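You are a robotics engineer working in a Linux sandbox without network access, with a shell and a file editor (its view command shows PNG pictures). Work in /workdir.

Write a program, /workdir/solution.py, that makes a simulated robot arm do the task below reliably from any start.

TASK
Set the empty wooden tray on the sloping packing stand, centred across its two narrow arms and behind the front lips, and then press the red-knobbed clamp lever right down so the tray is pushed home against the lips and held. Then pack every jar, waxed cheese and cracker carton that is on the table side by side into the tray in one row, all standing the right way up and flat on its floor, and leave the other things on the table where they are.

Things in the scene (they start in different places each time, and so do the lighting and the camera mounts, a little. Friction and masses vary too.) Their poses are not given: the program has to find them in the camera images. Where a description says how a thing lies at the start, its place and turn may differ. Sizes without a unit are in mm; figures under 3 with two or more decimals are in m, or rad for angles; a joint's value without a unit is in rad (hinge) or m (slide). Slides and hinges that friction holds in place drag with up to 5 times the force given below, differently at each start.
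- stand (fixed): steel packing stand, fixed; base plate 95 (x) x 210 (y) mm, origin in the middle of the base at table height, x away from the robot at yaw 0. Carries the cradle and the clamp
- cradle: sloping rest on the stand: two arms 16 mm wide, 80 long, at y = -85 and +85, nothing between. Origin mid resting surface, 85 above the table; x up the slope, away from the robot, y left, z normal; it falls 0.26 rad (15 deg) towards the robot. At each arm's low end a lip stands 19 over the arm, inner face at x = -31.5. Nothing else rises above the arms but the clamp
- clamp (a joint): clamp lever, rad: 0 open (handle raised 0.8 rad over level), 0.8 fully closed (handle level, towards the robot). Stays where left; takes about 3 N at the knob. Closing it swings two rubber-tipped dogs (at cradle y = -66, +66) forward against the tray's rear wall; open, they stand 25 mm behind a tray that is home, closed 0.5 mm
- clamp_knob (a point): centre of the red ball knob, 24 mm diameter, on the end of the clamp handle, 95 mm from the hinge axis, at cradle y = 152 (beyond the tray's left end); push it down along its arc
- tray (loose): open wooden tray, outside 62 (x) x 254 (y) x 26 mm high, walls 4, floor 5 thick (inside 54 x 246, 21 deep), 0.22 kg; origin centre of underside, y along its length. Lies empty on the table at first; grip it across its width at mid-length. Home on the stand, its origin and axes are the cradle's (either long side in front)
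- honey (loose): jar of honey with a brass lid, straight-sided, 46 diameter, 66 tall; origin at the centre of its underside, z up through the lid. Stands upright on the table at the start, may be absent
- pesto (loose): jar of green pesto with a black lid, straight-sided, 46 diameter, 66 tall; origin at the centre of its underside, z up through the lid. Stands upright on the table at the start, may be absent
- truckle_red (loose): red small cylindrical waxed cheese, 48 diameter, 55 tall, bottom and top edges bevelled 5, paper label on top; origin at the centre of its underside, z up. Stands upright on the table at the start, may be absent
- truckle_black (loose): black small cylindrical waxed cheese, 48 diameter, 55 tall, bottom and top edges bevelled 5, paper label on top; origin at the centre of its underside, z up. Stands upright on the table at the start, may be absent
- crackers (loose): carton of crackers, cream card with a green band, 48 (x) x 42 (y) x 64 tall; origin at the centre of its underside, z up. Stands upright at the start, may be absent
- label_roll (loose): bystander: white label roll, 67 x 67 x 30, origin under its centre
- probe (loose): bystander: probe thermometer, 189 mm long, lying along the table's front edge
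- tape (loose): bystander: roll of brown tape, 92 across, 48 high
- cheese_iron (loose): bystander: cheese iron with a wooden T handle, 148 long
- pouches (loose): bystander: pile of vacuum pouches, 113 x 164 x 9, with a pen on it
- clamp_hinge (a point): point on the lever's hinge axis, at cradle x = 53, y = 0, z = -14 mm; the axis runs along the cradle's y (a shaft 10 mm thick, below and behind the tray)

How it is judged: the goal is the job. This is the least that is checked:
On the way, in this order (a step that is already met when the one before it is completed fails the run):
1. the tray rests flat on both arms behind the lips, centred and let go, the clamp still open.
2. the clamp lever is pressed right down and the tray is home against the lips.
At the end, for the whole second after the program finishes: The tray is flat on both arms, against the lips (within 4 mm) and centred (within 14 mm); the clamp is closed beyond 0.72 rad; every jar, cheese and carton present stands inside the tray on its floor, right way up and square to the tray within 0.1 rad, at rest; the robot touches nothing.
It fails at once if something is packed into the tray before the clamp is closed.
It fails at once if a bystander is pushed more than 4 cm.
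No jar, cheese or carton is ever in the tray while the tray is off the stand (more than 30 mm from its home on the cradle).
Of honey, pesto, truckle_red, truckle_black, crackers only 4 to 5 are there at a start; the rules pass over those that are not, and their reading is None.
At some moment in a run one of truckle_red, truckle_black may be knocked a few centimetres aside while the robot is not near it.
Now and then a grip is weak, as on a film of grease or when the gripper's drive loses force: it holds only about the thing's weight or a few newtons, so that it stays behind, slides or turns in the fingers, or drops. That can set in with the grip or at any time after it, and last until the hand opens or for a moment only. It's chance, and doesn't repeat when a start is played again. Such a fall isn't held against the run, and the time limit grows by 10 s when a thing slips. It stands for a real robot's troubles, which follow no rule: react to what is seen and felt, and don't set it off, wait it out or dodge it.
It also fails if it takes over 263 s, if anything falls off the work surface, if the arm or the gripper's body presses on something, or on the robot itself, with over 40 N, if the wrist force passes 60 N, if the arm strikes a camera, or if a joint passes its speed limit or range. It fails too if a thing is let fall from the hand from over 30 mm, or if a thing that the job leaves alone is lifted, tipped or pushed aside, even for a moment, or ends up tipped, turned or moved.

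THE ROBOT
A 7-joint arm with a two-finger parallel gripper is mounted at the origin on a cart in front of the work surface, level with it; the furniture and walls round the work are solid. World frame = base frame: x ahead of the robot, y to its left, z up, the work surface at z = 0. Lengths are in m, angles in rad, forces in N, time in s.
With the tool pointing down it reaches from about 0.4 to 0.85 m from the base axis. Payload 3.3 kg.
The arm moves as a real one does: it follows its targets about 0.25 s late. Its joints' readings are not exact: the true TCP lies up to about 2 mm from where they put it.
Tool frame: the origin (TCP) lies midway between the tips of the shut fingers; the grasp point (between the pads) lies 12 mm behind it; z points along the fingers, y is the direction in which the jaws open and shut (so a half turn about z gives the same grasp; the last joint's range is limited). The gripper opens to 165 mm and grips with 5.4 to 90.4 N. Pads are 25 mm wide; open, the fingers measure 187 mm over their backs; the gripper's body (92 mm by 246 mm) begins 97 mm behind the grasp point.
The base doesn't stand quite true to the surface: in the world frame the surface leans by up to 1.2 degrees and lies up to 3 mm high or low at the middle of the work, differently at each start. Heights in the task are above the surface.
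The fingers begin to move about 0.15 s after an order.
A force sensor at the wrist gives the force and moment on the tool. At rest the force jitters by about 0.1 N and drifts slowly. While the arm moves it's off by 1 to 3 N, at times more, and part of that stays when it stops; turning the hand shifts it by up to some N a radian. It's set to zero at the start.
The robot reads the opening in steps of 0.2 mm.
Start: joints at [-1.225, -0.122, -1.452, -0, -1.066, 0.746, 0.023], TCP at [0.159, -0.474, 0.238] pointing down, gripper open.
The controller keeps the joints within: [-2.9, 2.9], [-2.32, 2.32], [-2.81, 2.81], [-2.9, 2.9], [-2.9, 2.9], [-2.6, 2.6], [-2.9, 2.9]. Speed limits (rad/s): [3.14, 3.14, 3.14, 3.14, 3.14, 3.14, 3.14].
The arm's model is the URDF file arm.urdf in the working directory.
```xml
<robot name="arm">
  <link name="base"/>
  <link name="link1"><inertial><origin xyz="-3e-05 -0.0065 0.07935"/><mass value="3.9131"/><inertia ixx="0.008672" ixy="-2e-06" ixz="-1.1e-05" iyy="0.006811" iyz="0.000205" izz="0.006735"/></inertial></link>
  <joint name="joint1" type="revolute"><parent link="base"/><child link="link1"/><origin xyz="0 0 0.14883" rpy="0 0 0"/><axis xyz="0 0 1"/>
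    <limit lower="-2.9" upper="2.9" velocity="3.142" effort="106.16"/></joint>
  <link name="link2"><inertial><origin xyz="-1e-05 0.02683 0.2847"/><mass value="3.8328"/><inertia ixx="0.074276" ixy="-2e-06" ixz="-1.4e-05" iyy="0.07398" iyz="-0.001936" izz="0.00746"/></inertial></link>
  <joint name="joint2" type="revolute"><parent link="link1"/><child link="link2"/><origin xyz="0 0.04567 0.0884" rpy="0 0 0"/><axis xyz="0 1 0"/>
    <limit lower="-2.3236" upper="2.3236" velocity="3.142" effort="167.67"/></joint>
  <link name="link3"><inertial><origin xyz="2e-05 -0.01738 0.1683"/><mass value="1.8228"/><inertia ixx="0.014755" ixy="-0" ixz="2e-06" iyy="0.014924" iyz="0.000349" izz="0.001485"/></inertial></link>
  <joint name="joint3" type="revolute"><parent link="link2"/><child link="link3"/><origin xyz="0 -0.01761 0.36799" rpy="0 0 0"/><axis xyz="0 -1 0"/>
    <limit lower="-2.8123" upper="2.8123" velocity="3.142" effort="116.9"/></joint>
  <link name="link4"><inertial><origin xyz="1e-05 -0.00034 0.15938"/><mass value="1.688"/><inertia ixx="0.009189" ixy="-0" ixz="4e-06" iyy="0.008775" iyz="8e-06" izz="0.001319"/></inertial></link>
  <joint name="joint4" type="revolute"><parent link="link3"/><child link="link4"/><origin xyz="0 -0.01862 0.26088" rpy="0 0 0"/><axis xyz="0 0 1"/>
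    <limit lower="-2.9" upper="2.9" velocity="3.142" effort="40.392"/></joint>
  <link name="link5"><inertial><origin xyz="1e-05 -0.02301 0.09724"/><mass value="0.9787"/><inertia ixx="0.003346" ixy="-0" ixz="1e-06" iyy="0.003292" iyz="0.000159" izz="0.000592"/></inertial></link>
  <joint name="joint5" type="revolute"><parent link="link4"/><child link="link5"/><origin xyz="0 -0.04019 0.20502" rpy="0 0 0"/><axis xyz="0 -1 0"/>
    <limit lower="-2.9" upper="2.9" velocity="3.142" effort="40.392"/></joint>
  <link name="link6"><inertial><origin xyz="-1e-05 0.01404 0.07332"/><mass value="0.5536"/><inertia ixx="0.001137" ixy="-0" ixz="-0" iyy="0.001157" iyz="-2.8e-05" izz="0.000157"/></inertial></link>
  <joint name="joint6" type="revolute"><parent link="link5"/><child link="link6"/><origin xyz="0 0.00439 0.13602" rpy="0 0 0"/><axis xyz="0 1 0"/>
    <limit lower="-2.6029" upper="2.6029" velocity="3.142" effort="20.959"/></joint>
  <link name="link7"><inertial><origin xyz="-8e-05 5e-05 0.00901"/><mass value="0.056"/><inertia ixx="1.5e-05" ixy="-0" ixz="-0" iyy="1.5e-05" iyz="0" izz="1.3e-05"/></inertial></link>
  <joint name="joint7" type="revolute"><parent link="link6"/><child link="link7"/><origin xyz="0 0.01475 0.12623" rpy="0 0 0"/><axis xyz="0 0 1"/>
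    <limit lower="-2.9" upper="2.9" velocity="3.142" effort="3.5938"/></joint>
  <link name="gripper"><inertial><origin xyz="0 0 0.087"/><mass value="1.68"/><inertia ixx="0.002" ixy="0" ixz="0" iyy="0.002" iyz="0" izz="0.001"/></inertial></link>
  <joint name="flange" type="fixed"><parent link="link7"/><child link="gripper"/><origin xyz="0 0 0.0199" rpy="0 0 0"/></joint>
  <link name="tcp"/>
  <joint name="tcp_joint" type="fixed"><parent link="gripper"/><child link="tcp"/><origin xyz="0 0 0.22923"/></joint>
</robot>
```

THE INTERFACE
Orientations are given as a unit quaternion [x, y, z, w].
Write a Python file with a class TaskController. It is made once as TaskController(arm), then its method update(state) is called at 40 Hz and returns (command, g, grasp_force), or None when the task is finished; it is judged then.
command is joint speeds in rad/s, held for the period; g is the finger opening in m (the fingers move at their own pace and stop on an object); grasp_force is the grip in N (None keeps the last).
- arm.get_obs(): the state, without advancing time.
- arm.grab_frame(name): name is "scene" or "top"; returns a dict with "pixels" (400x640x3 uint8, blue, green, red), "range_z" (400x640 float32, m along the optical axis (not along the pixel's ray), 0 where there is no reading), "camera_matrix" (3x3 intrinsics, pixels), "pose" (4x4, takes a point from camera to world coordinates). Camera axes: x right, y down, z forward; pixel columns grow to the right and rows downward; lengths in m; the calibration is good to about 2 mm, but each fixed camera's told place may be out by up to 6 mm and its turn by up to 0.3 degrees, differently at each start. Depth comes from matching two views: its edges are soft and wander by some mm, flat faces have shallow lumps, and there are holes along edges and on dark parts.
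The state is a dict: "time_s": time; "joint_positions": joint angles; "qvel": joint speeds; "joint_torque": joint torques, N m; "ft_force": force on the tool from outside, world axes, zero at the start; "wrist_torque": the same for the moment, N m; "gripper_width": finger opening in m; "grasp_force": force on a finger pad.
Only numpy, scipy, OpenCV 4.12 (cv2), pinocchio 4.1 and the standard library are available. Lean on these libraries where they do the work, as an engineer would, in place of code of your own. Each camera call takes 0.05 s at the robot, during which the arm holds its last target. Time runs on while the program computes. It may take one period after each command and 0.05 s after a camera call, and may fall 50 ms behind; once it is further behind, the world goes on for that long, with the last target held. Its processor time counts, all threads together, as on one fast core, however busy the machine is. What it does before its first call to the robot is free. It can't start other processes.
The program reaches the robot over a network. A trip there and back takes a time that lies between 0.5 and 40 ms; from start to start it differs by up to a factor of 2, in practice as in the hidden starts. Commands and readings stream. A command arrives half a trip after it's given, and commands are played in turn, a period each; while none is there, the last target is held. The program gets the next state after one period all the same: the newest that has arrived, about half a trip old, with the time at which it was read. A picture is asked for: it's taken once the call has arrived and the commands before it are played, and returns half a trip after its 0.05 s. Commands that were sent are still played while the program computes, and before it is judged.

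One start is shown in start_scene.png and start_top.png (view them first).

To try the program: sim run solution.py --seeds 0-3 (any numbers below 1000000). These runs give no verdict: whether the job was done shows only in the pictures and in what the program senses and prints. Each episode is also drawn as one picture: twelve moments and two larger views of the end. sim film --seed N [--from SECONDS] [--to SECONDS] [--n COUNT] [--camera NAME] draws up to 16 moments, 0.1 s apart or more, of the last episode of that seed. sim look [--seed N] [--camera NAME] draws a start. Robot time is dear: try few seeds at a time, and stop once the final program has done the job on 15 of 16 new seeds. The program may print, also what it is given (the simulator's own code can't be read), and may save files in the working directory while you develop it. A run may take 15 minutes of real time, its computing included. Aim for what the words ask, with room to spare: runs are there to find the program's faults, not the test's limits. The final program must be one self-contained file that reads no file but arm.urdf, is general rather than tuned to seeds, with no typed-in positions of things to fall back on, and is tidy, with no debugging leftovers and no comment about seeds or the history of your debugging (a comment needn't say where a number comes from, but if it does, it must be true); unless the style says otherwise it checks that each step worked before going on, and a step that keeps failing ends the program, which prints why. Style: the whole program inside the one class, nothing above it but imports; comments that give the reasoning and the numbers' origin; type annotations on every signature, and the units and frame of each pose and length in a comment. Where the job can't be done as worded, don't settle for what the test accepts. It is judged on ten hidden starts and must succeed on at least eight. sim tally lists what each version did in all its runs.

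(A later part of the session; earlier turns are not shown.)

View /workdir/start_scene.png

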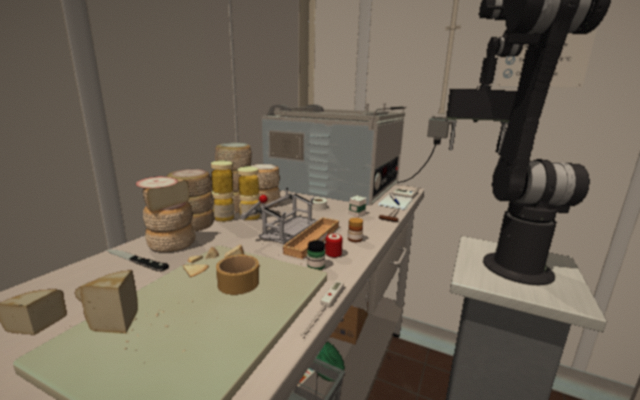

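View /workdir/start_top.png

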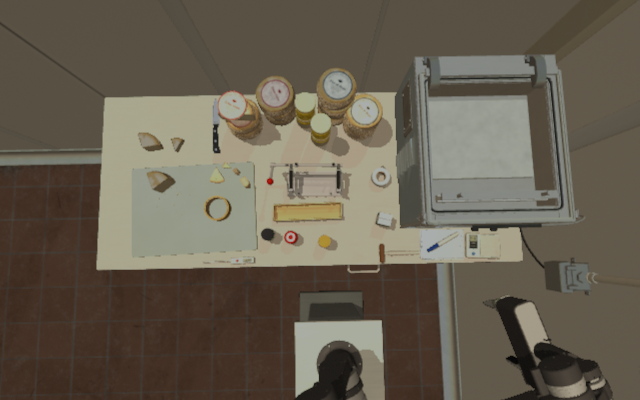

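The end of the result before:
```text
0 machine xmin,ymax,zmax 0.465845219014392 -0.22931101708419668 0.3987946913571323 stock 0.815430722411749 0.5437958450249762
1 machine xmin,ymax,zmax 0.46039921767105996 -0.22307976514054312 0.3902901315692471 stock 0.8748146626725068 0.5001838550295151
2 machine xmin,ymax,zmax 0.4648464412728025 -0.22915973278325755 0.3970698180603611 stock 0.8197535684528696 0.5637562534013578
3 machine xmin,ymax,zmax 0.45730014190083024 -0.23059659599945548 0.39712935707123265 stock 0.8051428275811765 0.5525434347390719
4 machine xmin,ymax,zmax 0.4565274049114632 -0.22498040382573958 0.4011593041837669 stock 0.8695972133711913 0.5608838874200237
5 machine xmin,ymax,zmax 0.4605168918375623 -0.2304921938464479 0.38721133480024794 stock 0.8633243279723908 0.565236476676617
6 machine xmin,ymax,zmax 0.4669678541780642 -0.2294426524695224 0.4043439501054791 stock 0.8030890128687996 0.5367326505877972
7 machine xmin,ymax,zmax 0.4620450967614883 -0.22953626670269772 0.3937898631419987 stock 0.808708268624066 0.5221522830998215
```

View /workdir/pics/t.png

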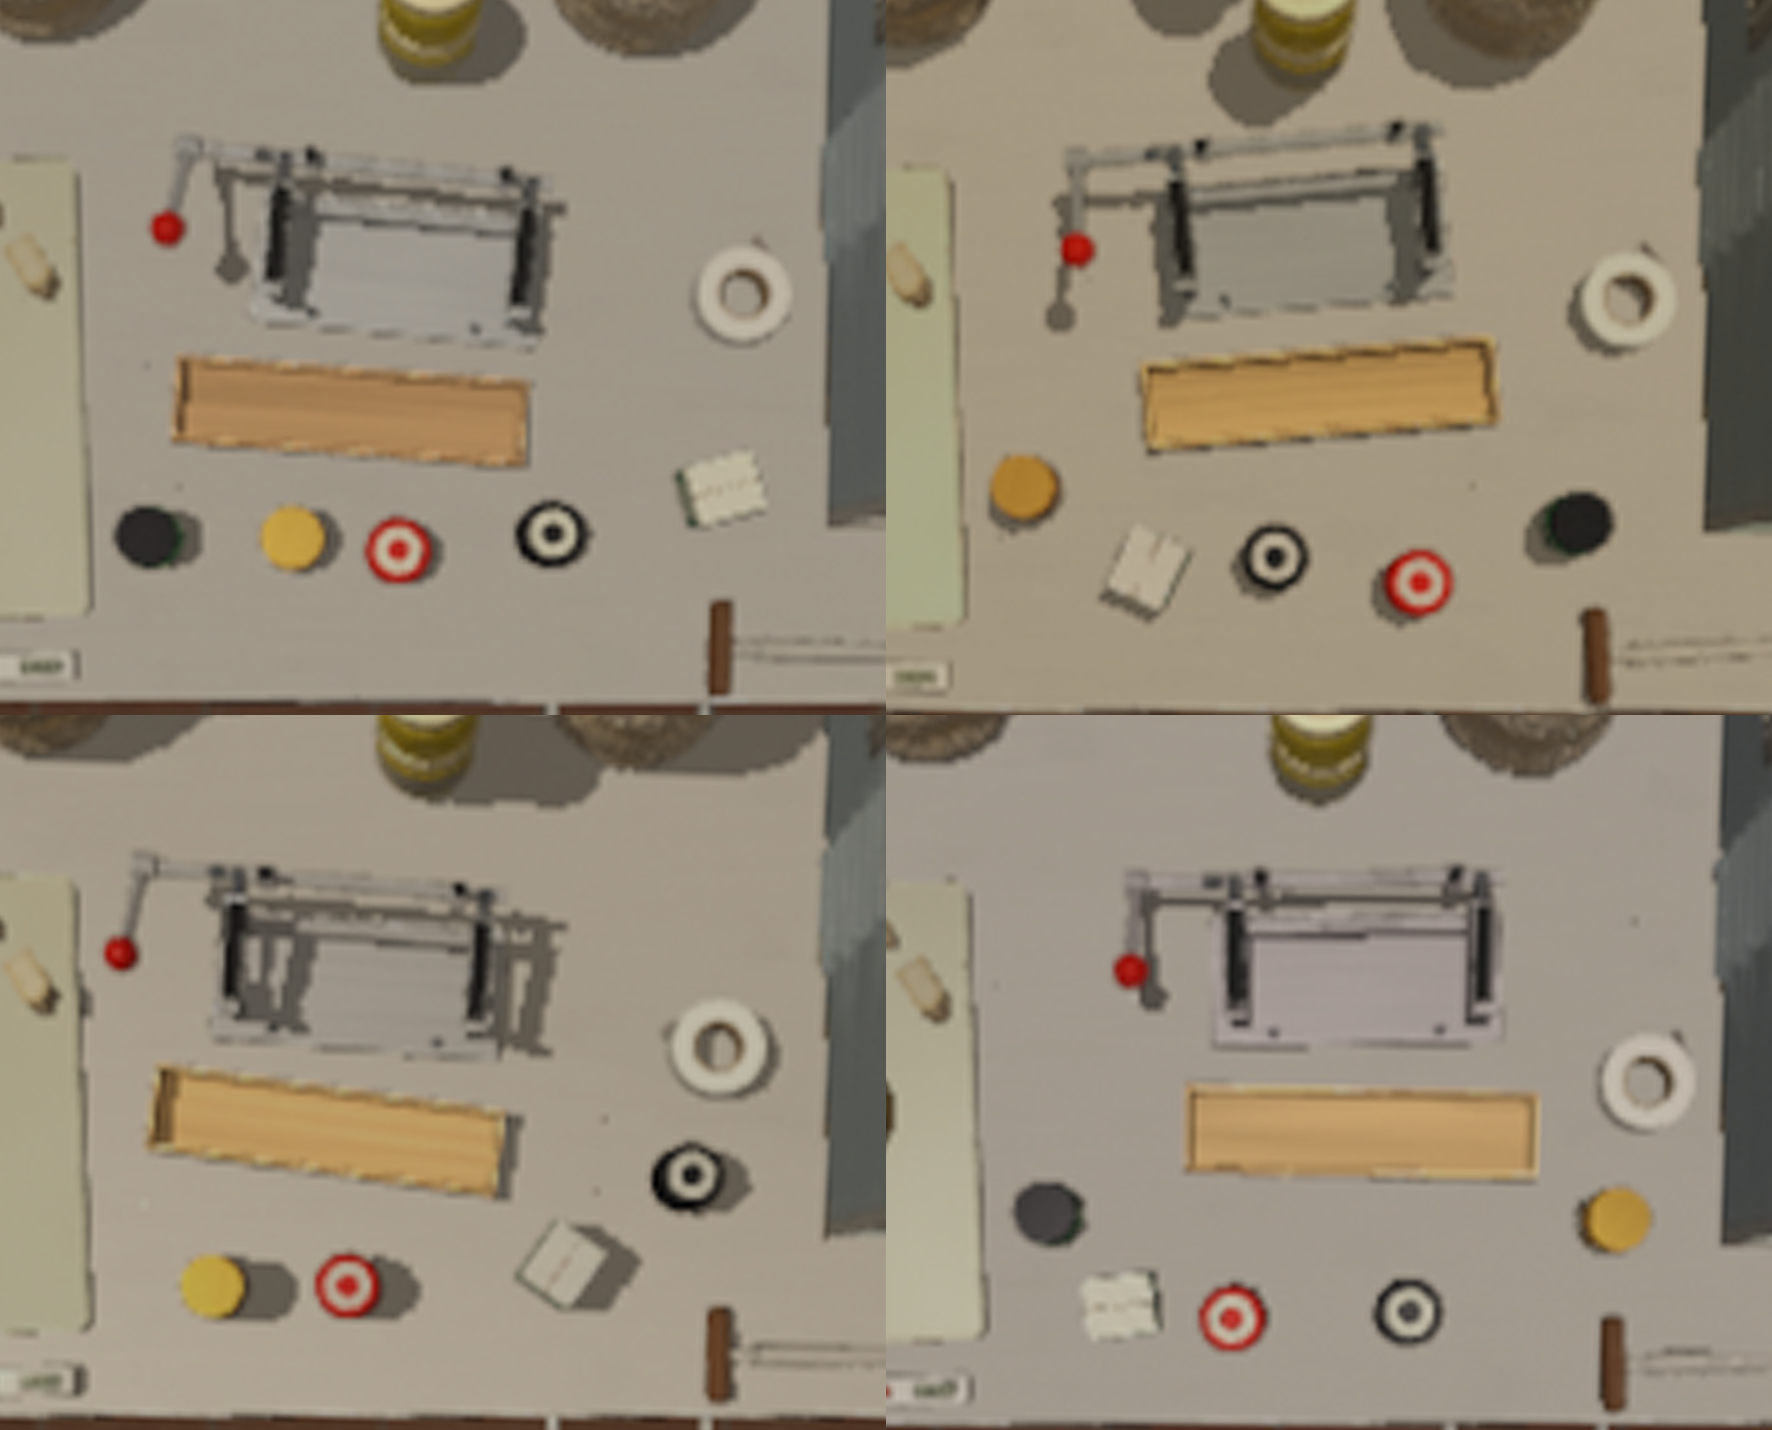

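```bash
cd /workdir; cat > exp1.py <<'E'
import numpy as np, pickle, pinocchio as pin
from scipy.spatial.transform import Rotation as Rot
class TaskController:
    def __init__(s, arm):
        s.arm=arm; s.m=pin.buildModelFromUrdf('arm.urdf'); s.d=s.m.createData(); s.f=s.m.getFrameId('tcp')
        s.gen=None; s.log=[]; s.g=.165; s.F=30; s.pics=[]; s.tag=''
    def fk(s,q):
        pin.framesForwardKinematics(s.m,s.d,q); return s.d.oMf[s.f].copy()
    def ik(s,T,q):
        q=q.copy()
        for i in range(4):
            M=s.fk(q); e=np.r_[T.translation-M.translation,pin.log3(T.rotation@M.rotation.T)]
            J=pin.computeFrameJacobian(s.m,s.d,q,s.f,pin.LOCAL_WORLD_ALIGNED)
            J=np.vstack([J,[0,0,0,0,.7,1,0]]); e=np.r_[e,-(.7*q[4]+q[5])*.05]
            q+=np.linalg.solve(J,e)
        return q
    def pose(s,x,y,z,yaw,tilt=0):
        return pin.SE3(Rot.from_euler('y',-tilt).as_matrix()@Rot.from_euler('z',yaw).as_matrix()@np.diag([-1.,1,-1]),np.array([x,y,z]))
    def go(s,T,dur):
        A=s.fk(s.q); w=pin.log3(T.rotation@A.rotation.T); n=int(dur*40)
        for i in range(1,n+1):
            u=i/n; u=u**3*(10-15*u+6*u*u)
            yield s.ik(pin.SE3(pin.exp3(w*u)@A.rotation,A.translation+u*(T.translation-A.translation)),s.q)
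    def wait(s,t):
        for i in range(int(t*40)): yield s.q
    def snap(s):
        s.pics.append(dict(q=s.st['joint_positions'],T=s.fk(s.st['joint_positions']).homogeneous,g=s.g,top=s.arm.grab_frame('top'),scene=s.arm.grab_frame('scene')))
    def run(s):
        yield from s.go(s.pose(.27,-.28,.27,-.8),1.5); yield from s.wait(.6); s.snap()
        yield from s.go(s.pose(.36,0,.27,0),1.5); yield from s.wait(.6); s.snap()
        yield from s.go(s.pose(.53,.05,.12,0),1.5); yield from s.wait(.8); s.snap()
        s.g=0
        yield from s.go(s.pose(.58,.05,.14,0,.7),2); yield from s.wait(.8); s.snap()
        s.g=.1
        yield from s.wait(1.5); s.snap()
        yield from s.go(s.pose(.64,.05,.15,-1.57,.26),2); yield from s.wait(.8); s.snap()
        s.g=0
        yield from s.go(s.pose(.57,-.077,.15,-1.57),1.2)
        yield from s.go(s.pose(.57,-.077,.015,-1.57),1.2); yield from s.wait(.8); s.snap()
        for v in (.006,.015):
            s.tag='touch%g'%v
            f0=s.st['ft_force'].copy(); T=s.fk(s.q)
            for i in range(400):
                T.translation[2]-=v/40
                yield s.ik(T,s.q)
                if s.st['ft_force'][2]-f0[2]>4: break
            M=s.fk(s.st['joint_positions']); print('touch',M.translation,T.translation)
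            if v<.01: yield from s.wait(.6)
            else:
                T.translation[2]=M.translation[2]; yield from s.go(T,.05); yield from s.wait(.6)
            T.translation[2]=M.translation[2]+.012
            yield from s.go(T,.5); yield from s.wait(.6)
        pickle.dump((s.log,s.pics),open('/workdir/data/exp1.pkl','wb'))
    def update(s, st):
        s.st=st
        if s.gen is None: s.q=st['joint_positions'].copy(); s.gen=s.run()
        q=next(s.gen,None)
        if q is None: return None
        s.log.append(dict(st,qc=q.copy(),pc=s.fk(q).translation,pm=s.fk(st['joint_positions']).translation,g=s.g,tag=s.tag))
        v=(q-s.q)*40; s.q=q
        return v,s.g,s.F
E
time sim run exp1.py --seeds 0
cat > v4.py <<'E'
import pickle,numpy as np,cv2
np.set_printoptions(precision=2,suppress=True,linewidth=200)
log,pics=pickle.load(open('data/exp1.pkl','rb'))
for i,l in enumerate(log):
    if i%10==0 or (l['tag'] and abs(l['ft_force'][2])>2.5 and i%2==0): print('%.2f'%l['time_s'],l['pc']*1e3,(l['pm']-l['pc'])*1e3,l['ft_force'],'%.3f %.4f %.1f'%(l['g'],l['gripper_width'],l['grasp_force']),l['tag'])
for p in pics: print(p['q'])
cv2.imwrite('pics/t.png',np.vstack([np.hstack([cv2.resize(p['top']['pixels'][100:400,200:480],None,fx=1.8,fy=1.8,interpolation=cv2.INTER_CUBIC) for p in pp]) for pp in (pics[:4],pics[3:])]+[np.hstack([cv2.resize(p['scene']['pixels'][0:300,200:480],None,fx=1.8,fy=1.8,interpolation=cv2.INTER_CUBIC) for p in [pics[2]]+pics[4:]])]))
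E
python3 v4.py
```

View /workdir/pics/t.png

```text
seed 0: ran (26.28 s, 0.1 s of it while the program computed)
  peaks (forces smoothed over 0.04 s; joint_speed as a share of its limit): {'wrist_N': 10.63, 'joint_speed': 0.39}
  printed:
    touch [ 0.57191003 -0.07834457  0.00182473] [ 0.57   -0.077  -0.0015]
    touch [ 0.57192571 -0.07824356  0.00183764] [ 0.57       -0.077      -0.00342527]
seed 0 drawn, picture: /workdir/pics/film_9_0.png
1 run
0.00 [ 158.94 -472.47  237.24] [-0.01 -0.01 -0.  ] [0. 0. 0.] 0.165 0.1652 0.0 
0.25 [ 164.03 -463.64  238.74] [-5.07 -8.83 -1.43] [-0.01 -0.18 -0.51] 0.165 0.1650 0.0 
0.50 [ 185.05 -427.22  244.94] [-20.35 -38.38  -3.8 ] [-0.72 -0.85  0.03] 0.165 0.1650 0.0 
0.75 [ 217.93 -370.23  254.64] [-31.75 -58.32  -7.58] [-2.61 -1.2   0.37] 0.165 0.1650 0.0 
1.00 [ 249.36 -315.77  263.91] [-31.78 -57.59  -7.37] [-2.16  0.63 -0.75] 0.165 0.1650 0.0 
1.25 [ 267.04 -285.12  269.13] [-18.25 -35.63  -3.81] [-3.17  0.65  0.04] 0.165 0.1650 0.0 
1.50 [ 270. -280.  270.] [ -4.32 -10.13   0.26] [-3.28  1.03 -0.04] 0.165 0.1650 0.0 
1.75 [ 270. -280.  270.] [-0.11 -2.55  0.9 ] [-3.71  0.17 -0.35] 0.165 0.1650 0.0 
2.00 [ 270. -280.  270.] [ 0.27 -1.66  0.91] [-3.87 -0.2  -0.16] 0.165 0.1650 0.0 
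2.36 [ 271.19 -276.3   270.  ] [-0.75 -5.11  0.99] [-3.99 -0.05 -0.36] 0.165 0.1650 0.0 
2.61 [ 282.76 -240.31  270.  ] [-10.89 -35.54   0.93] [-3.93 -0.79 -0.43] 0.165 0.1650 0.0 
2.86 [ 306.62 -166.08  270.  ] [-21.47 -72.99   1.08] [-5.28 -2.03  0.11] 0.165 0.1650 0.0 
3.11 [333.98 -80.94 270.  ] [-24.39 -88.12   1.28] [-5.66 -0.6  -0.21] 0.165 0.1650 0.0 
3.36 [353.56 -20.03 270.  ] [-17.03 -67.68   1.23] [-7.86 -3.97  0.08] 0.165 0.1650 0.0 
3.61 [359.9   -0.32 270.  ] [ -9.49 -27.75  -0.66] [-8.99 -2.4  -1.34] 0.165 0.1650 0.0 
3.86 [360.  -0. 270.] [-1.17 -4.81 -0.09] [-9.21 -3.86 -0.11] 0.165 0.1650 0.0 
4.11 [360.  -0. 270.] [-0.3  -1.27  0.69] [-9.41 -4.32 -0.02] 0.165 0.1650 0.0 
4.46 [360.2    0.06 269.83] [ 0.94 -0.84  1.08] [-9.42 -4.33 -0.24] 0.165 0.1650 0.0 
4.71 [372.16   3.58 259.27] [-9.57 -3.9  11.04] [-10.01  -4.68   0.2 ] 0.165 0.1650 0.0 
4.96 [409.14  14.45 226.64] [-31.85 -10.78  33.33] [-10.04  -4.6    0.82] 0.165 0.1650 0.0 
5.21 [460.83  29.66 181.03] [-48.21 -15.77  47.13] [-9.63 -5.44 -0.23] 0.165 0.1650 0.0 
5.46 [505.9   42.91 141.26] [-46.33 -14.98  41.71] [-10.03  -4.53   0.07] 0.165 0.1650 0.0 
5.71 [527.75  49.34 121.98] [-24.1   -8.56  22.39] [-8.57 -5.08  0.05] 0.165 0.1650 0.0 
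5.96 [530.  50. 120.] [-4.69 -2.57  4.85] [-8.71 -4.14 -0.41] 0.165 0.1650 0.0 
6.21 [530.  50. 120.] [ 1.   -1.    2.01] [-9.44 -4.38 -0.14] 0.165 0.1650 0.0 
6.46 [530.  50. 120.] [ 0.86 -0.9   1.59] [-9.41 -4.39 -0.18] 0.165 0.1650 0.0 
6.71 [530.  50. 120.] [ 1.56 -0.79  1.39] [-9.49 -4.28 -0.09] 0.000 0.1650 0.0 
7.07 [531.05  50.   120.42] [ 1.09 -0.67  0.94] [-9.72 -4.36 -0.01] 0.000 0.1485 0.0 
7.32 [535.86  50.   122.34] [-1.57 -0.32 -0.22] [-9.23 -4.26 -0.36] 0.000 0.0837 0.0 
7.57 [544.8   50.   125.92] [-6.5  -0.64 -1.94] [-9.13 -4.1  -1.08] 0.000 0.0176 0.0 
7.82 [556.17  50.   130.47] [-9.45 -0.77 -2.62] [-8.91 -3.9  -1.81] 0.000 0.0005 0.0 
8.07 [567.26  50.   134.9 ] [-9.93 -1.03 -2.35] [-8.99 -3.77 -2.75] 0.000 0.0005 0.0 
8.32 [575.46  50.   138.18] [-7.8  -1.26 -1.22] [-8.32 -4.6  -3.67] 0.000 0.0005 0.0 
8.57 [579.4   50.   139.76] [-4.   -1.13  0.42] [-7.36 -4.46 -4.92] 0.000 0.0005 0.0 
8.82 [580.  50. 140.] [-0.22 -0.74  1.94] [-7.3  -4.22 -5.26] 0.000 0.0005 0.0 
9.07 [580.  50. 140.] [ 1.17 -0.59  2.29] [-7.29 -4.54 -4.96] 0.000 0.0005 0.0 
9.32 [580.  50. 140.] [ 1.38 -0.57  2.28] [-7.17 -4.45 -4.96] 0.000 0.0005 0.0 
9.57 [580.  50. 140.] [ 1.39 -0.56  2.28] [-7.13 -4.43 -4.81] 0.000 0.0005 0.0 
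9.92 [580.  50. 140.] [ 1.39 -0.54  2.29] [-7.18 -4.46 -4.89] 0.100 0.0061 0.0 
10.17 [580.  50. 140.] [ 1.38 -0.55  2.29] [-7.28 -4.46 -4.83] 0.100 0.0684 0.0 
10.42 [580.  50. 140.] [ 1.38 -0.54  2.29] [-7.23 -4.49 -4.76] 0.100 0.0996 0.0 
10.67 [580.  50. 140.] [ 1.38 -0.54  2.29] [-7.13 -4.43 -4.82] 0.100 0.1001 0.0 
10.92 [580.  50. 140.] [ 1.38 -0.55  2.29] [-7.13 -4.47 -4.84] 0.100 0.1001 0.0 
11.17 [580.  50. 140.] [ 1.38 -0.55  2.29] [-7.26 -4.46 -4.81] 0.100 0.1001 0.0 
11.53 [580.72  50.   140.12] [ 0.68 -0.55  2.19] [-7.19 -4.52 -4.94] 0.100 0.1001 0.0 
11.78 [585.45  50.   140.91] [-2.7  -0.2   0.87] [-7.1  -4.51 -4.53] 0.100 0.1001 0.0 
12.03 [595.29  50.   142.55] [-7.83  0.04  0.08] [-6.86 -3.79 -4.78] 0.100 0.1001 0.0 
12.28 [608.59  50.   144.77] [-11.62   0.24  -0.28] [-5.96 -0.91 -3.63] 0.100 0.1001 0.0 
12.53 [622.24  50.   147.04] [-11.85   0.2    0.33] [-3.84  0.9  -1.87] 0.100 0.1001 0.0 
12.78 [632.97  50.   148.83] [-9.06 -0.04  0.46] [-0.82  0.43 -0.88] 0.100 0.1001 0.0 
13.03 [638.74  50.   149.79] [-4.09 -0.35  0.68] [ 1.72 -1.04  0.58] 0.100 0.1001 0.0 
13.28 [640.  50. 150.] [ 0.66 -0.67  1.18] [ 2.41 -0.62  0.52] 0.100 0.1001 0.0 
13.53 [640.  50. 150.] [ 1.61 -0.65  1.72] [ 2.51 -0.84  1.18] 0.100 0.1001 0.0 
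13.78 [640.  50. 150.] [ 1.73 -0.72  1.93] [ 2.66 -0.98  1.2 ] 0.100 0.1001 0.0 
14.03 [640.  50. 150.] [ 1.74 -0.92  1.92] [ 2.64 -0.91  1.16] 0.100 0.1001 0.0 
14.38 [638.28  46.87 150.  ] [3.43 2.16 1.91] [ 2.67 -0.87  1.26] 0.000 0.1001 0.0 
14.62 [623.08  19.31 150.  ] [15.48 24.43  1.86] [ 2.91 -0.46  0.98] 0.000 0.0451 0.0 
14.88 [596.88 -28.23 150.  ] [27.08 44.3   1.63] [ 2.9  -1.04  0.11] 0.000 0.0009 0.0 
15.12 [575.79 -66.49 150.  ] [24.58 38.11  1.32] [ 2.35 -0.82  0.52] 0.000 0.0005 0.0 
15.38 [570.01 -76.99 150.  ] [10.26 11.57  1.18] [ 3.06 -1.64  0.33] 0.000 0.0005 0.0 
15.62 [570.   -77.   143.42] [3.08 1.21 7.74] [ 3.22 -1.    0.27] 0.000 0.0005 0.0 
15.88 [570.   -77.   108.11] [ 2.69  0.91 35.92] [ 3.01 -1.11  0.93] 0.000 0.0005 0.0 
16.12 [570.   -77.    56.89] [ 2.34 -0.12 51.75] [ 3.08 -0.99  0.19] 0.000 0.0005 0.0 
16.38 [570.   -77.    21.58] [ 1.9  -1.02 39.25] [ 2.28 -1.74 -0.47] 0.000 0.0005 0.0 
16.62 [570. -77.  15.] [ 1.61 -1.27 12.67] [ 2.71 -0.8  -1.01] 0.000 0.0005 0.0 
16.88 [570. -77.  15.] [ 2.1  -1.37  3.35] [ 2.87 -0.94  0.01] 0.000 0.0005 0.0 
17.12 [570. -77.  15.] [ 2.1  -1.38  1.9 ] [ 2.76 -0.99  0.29] 0.000 0.0005 0.0 
17.38 [570. -77.  15.] [ 1.94 -1.36  1.52] [ 2.78 -1.07  0.05] 0.000 0.0005 0.0 
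17.73 [570.   -77.    13.65] [ 1.87 -1.35  2.56] [ 2.66 -0.97  0.  ] 0.000 0.0005 0.0 touch0.006
17.98 [570.   -77.    12.15] [ 1.85 -1.35  2.88] [ 2.53 -0.84  0.08] 0.000 0.0005 0.0 touch0.006
18.23 [570.   -77.    10.65] [ 1.85 -1.35  2.93] [ 2.63 -1.2   0.03] 0.000 0.0005 0.0 touch0.006
18.48 [570.   -77.     9.15] [ 1.86 -1.35  2.94] [ 2.73 -1.15  0.01] 0.000 0.0005 0.0 touch0.006
18.73 [570.   -77.     7.65] [ 1.87 -1.35  2.94] [ 2.72 -0.86  0.23] 0.000 0.0005 0.0 touch0.006
18.98 [570.   -77.     6.15] [ 1.87 -1.35  2.94] [ 2.83 -1.09 -0.01] 0.000 0.0005 0.0 touch0.006
19.23 [570.   -77.     4.65] [ 1.88 -1.35  2.94] [ 2.61 -0.76  0.24] 0.000 0.0005 0.0 touch0.006
19.48 [570.   -77.     3.15] [ 1.88 -1.35  2.94] [ 2.62 -0.91 -0.09] 0.000 0.0005 0.0 touch0.006
19.73 [570.   -77.     1.65] [ 1.88 -1.35  2.95] [ 2.71 -0.86  0.29] 0.000 0.0005 0.0 touch0.006
19.98 [570.   -77.     0.15] [ 1.88 -1.35  2.94] [ 2.68 -1.    0.16] 0.000 0.0005 0.0 touch0.006
20.23 [570.   -77.    -1.35] [ 1.9  -1.35  3.2 ] [ 2.   -0.74  2.78] 0.000 0.0005 1.4 touch0.006
20.28 [570.  -77.   -1.5] [ 1.91 -1.34  3.32] [ 1.46 -0.67  4.78] 0.000 0.0005 2.3 touch0.006
20.33 [570.  -77.   -1.5] [ 1.91 -1.35  3.3 ] [ 1.09 -0.41  6.51] 0.000 0.0005 3.2 touch0.006
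20.38 [570.  -77.   -1.5] [ 1.91 -1.35  3.29] [ 0.7  -0.33  7.77] 0.000 0.0005 3.8 touch0.006
20.43 [570.  -77.   -1.5] [ 1.91 -1.35  3.28] [ 0.47 -0.36  8.57] 0.000 0.0005 4.2 touch0.006
20.48 [570.  -77.   -1.5] [ 1.91 -1.35  3.27] [ 0.2  -0.27  9.12] 0.000 0.0005 4.5 touch0.006
20.53 [570.  -77.   -1.5] [ 1.91 -1.35  3.27] [ 0.17 -0.2   9.52] 0.000 0.0005 4.7 touch0.006
20.58 [570.  -77.   -1.5] [ 1.91 -1.35  3.26] [-0.04 -0.17  9.8 ] 0.000 0.0005 4.8 touch0.006
20.63 [570.  -77.   -1.5] [ 1.91 -1.35  3.26] [-0.05 -0.29  9.93] 0.000 0.0005 4.9 touch0.006
20.68 [570.  -77.   -1.5] [ 1.91 -1.35  3.26] [-0.08 -0.29 10.17] 0.000 0.0005 5.0 touch0.006
20.73 [570.  -77.   -1.5] [ 1.91 -1.35  3.26] [-0.18 -0.11 10.17] 0.000 0.0005 5.0 touch0.006
20.78 [570.  -77.   -1.5] [ 1.91 -1.35  3.26] [-0.2  -0.25 10.18] 0.000 0.0005 5.0 touch0.006
20.83 [570.  -77.   -1.5] [ 1.91 -1.35  3.26] [-0.22 -0.25 10.43] 0.000 0.0005 5.1 touch0.006
20.88 [570.   -77.    -1.48] [ 1.91 -1.35  3.24] [-0.22 -0.25 10.33] 0.000 0.0005 5.1 touch0.006
20.93 [570.   -77.    -1.09] [ 1.91 -1.35  2.85] [-0.15 -0.24 10.2 ] 0.000 0.0005 5.1 touch0.006
20.98 [570.   -77.     0.09] [ 1.91 -1.35  1.67] [-0.21 -0.28 10.38] 0.000 0.0005 5.1 touch0.006
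21.03 [570.  -77.    2.1] [ 1.91 -1.35 -0.34] [-0.17 -0.2  10.28] 0.000 0.0005 5.1 touch0.006
21.08 [570.   -77.     4.74] [ 1.91 -1.35 -2.98] [-0.21 -0.26 10.24] 0.000 0.0005 5.1 touch0.006
21.13 [570.   -77.     7.59] [ 1.91 -1.35 -5.83] [-0.18 -0.2  10.21] 0.000 0.0005 5.1 touch0.006
21.18 [570.   -77.    10.22] [ 1.91 -1.35 -8.46] [ 0.34 -0.17  9.92] 0.000 0.0005 4.9 touch0.006
21.23 [570.   -77.    12.24] [  1.9   -1.34 -10.41] [ 2.61 -0.63  4.28] 0.000 0.0005 2.1 touch0.006
21.48 [570.   -77.    13.82] [ 0.56 -1.2  -4.68] [ 2.6  -0.95  0.15] 0.000 0.0005 0.0 touch0.006
21.73 [570.   -77.    13.82] [ 1.63 -1.32  0.28] [ 2.78 -0.8  -0.1 ] 0.000 0.0005 0.0 touch0.006
21.98 [570.   -77.    13.45] [ 1.8  -1.26  1.57] [ 2.68 -0.83 -0.01] 0.000 0.0005 0.0 touch0.015
22.23 [570.  -77.    9.7] [ 1.84 -1.23  5.39] [ 2.61 -0.82  0.02] 0.000 0.0005 0.0 touch0.015
22.48 [570.   -77.     5.95] [ 3.5  -1.42  8.15] [ 2.68 -1.01  0.39] 0.000 0.0005 0.0 touch0.015
22.73 [570.  -77.    2.2] [ 2.23 -1.27  6.14] [ 2.53 -0.85  0.31] 0.000 0.0005 0.0 touch0.015
22.98 [570.   -77.    -1.55] [ 1.92 -1.24  5.39] [ 2.4  -0.89 -0.03] 0.000 0.0005 0.0 touch0.015
23.13 [570.   -77.    -0.79] [ 1.93 -1.24  2.63] [ 1.3  -0.57  5.28] 0.000 0.0005 1.9 touch0.015
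23.18 [570.   -77.     1.84] [ 1.92 -1.23 -0.07] [ 0.17 -0.33  9.18] 0.000 0.0005 4.5 touch0.015
23.23 [570.   -77.     1.84] [ 1.92 -1.23 -0.08] [-0.22 -0.4  10.8 ] 0.000 0.0005 5.3 touch0.015
23.28 [570.   -77.     1.84] [ 1.92 -1.23 -0.08] [-0.17 -0.42 10.25] 0.000 0.0005 5.0 touch0.015
23.33 [570.   -77.     1.84] [ 1.92 -1.23 -0.08] [-0.15 -0.31 10.41] 0.000 0.0005 5.1 touch0.015
23.38 [570.   -77.     1.84] [ 1.91 -1.23 -0.08] [ 0.3  -0.42 10.05] 0.000 0.0005 5.0 touch0.015
23.43 [570.   -77.     1.84] [ 1.91 -1.23 -0.07] [ 0.56 -0.41  9.85] 0.000 0.0005 4.9 touch0.015
23.48 [570.   -77.     1.84] [ 1.91 -1.23 -0.07] [ 0.82 -0.46  9.67] 0.000 0.0005 4.8 touch0.015
23.53 [570.   -77.     1.84] [ 1.91 -1.23 -0.07] [ 0.84 -0.4   9.56] 0.000 0.0005 4.7 touch0.015
23.58 [570.   -77.     1.84] [ 1.91 -1.23 -0.07] [ 1.06 -0.43  9.41] 0.000 0.0005 4.7 touch0.015
23.63 [570.   -77.     1.84] [ 1.9  -1.23 -0.07] [ 1.08 -0.56  9.47] 0.000 0.0005 4.7 touch0.015
23.68 [570.   -77.     1.84] [ 1.91 -1.23 -0.07] [ 1.11 -0.47  9.52] 0.000 0.0005 4.6 touch0.015
23.73 [570.   -77.     1.84] [ 1.9  -1.23 -0.07] [ 1.09 -0.55  9.37] 0.000 0.0005 4.6 touch0.015
23.78 [570.   -77.     1.85] [ 1.9  -1.23 -0.09] [ 1.24 -0.52  9.44] 0.000 0.0005 4.6 touch0.015
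23.83 [570.   -77.     2.16] [ 1.91 -1.23 -0.39] [ 1.19 -0.58  9.38] 0.000 0.0005 4.6 touch0.015
23.88 [570.   -77.     3.08] [ 1.9  -1.23 -1.31] [ 1.2  -0.47  9.29] 0.000 0.0005 4.6 touch0.015
23.93 [570.   -77.     4.66] [ 1.9  -1.23 -2.89] [ 1.3  -0.52  9.23] 0.000 0.0005 4.6 touch0.015
23.98 [570.   -77.     6.72] [ 1.9  -1.23 -4.95] [ 1.53 -0.62  8.94] 0.000 0.0005 4.4 touch0.015
24.03 [570.   -77.     8.96] [ 1.9  -1.23 -7.15] [ 2.37 -0.83  5.61] 0.000 0.0005 2.8 touch0.015
24.23 [570.   -77.    13.82] [-0.05 -1.01 -8.7 ] [ 3.33 -0.73 -0.17] 0.000 0.0005 0.0 touch0.015
24.48 [570.   -77.    13.84] [ 1.61 -1.2  -0.58] [ 2.53 -1.02  0.05] 0.000 0.0005 0.0 touch0.015
24.73 [570.   -77.    13.84] [ 1.77 -1.22  1.06] [ 2.41 -0.85  0.06] 0.000 0.0005 0.0 touch0.015
[-0.78 -0.4  -1.61  0.   -1.14  0.79  0.03]
[ 0.03 -0.48 -1.66 -0.   -1.15  0.81  0.03]
[ 0.11 -0.04 -1.62 -0.   -0.92  0.64  0.12]
[ 0.21 -0.72 -2.33 -0.18 -0.49  0.34  0.29]
[ 0.21 -0.72 -2.33 -0.18 -0.49  0.34  0.29]
[ 0.12 -0.05 -1.62 -0.03 -0.77  0.54  1.69]
[-0.12  0.13 -1.65 -0.   -0.8   0.56  1.46]

real	1m38.983s
user	0m0.050s
sys	0m0.022s
```

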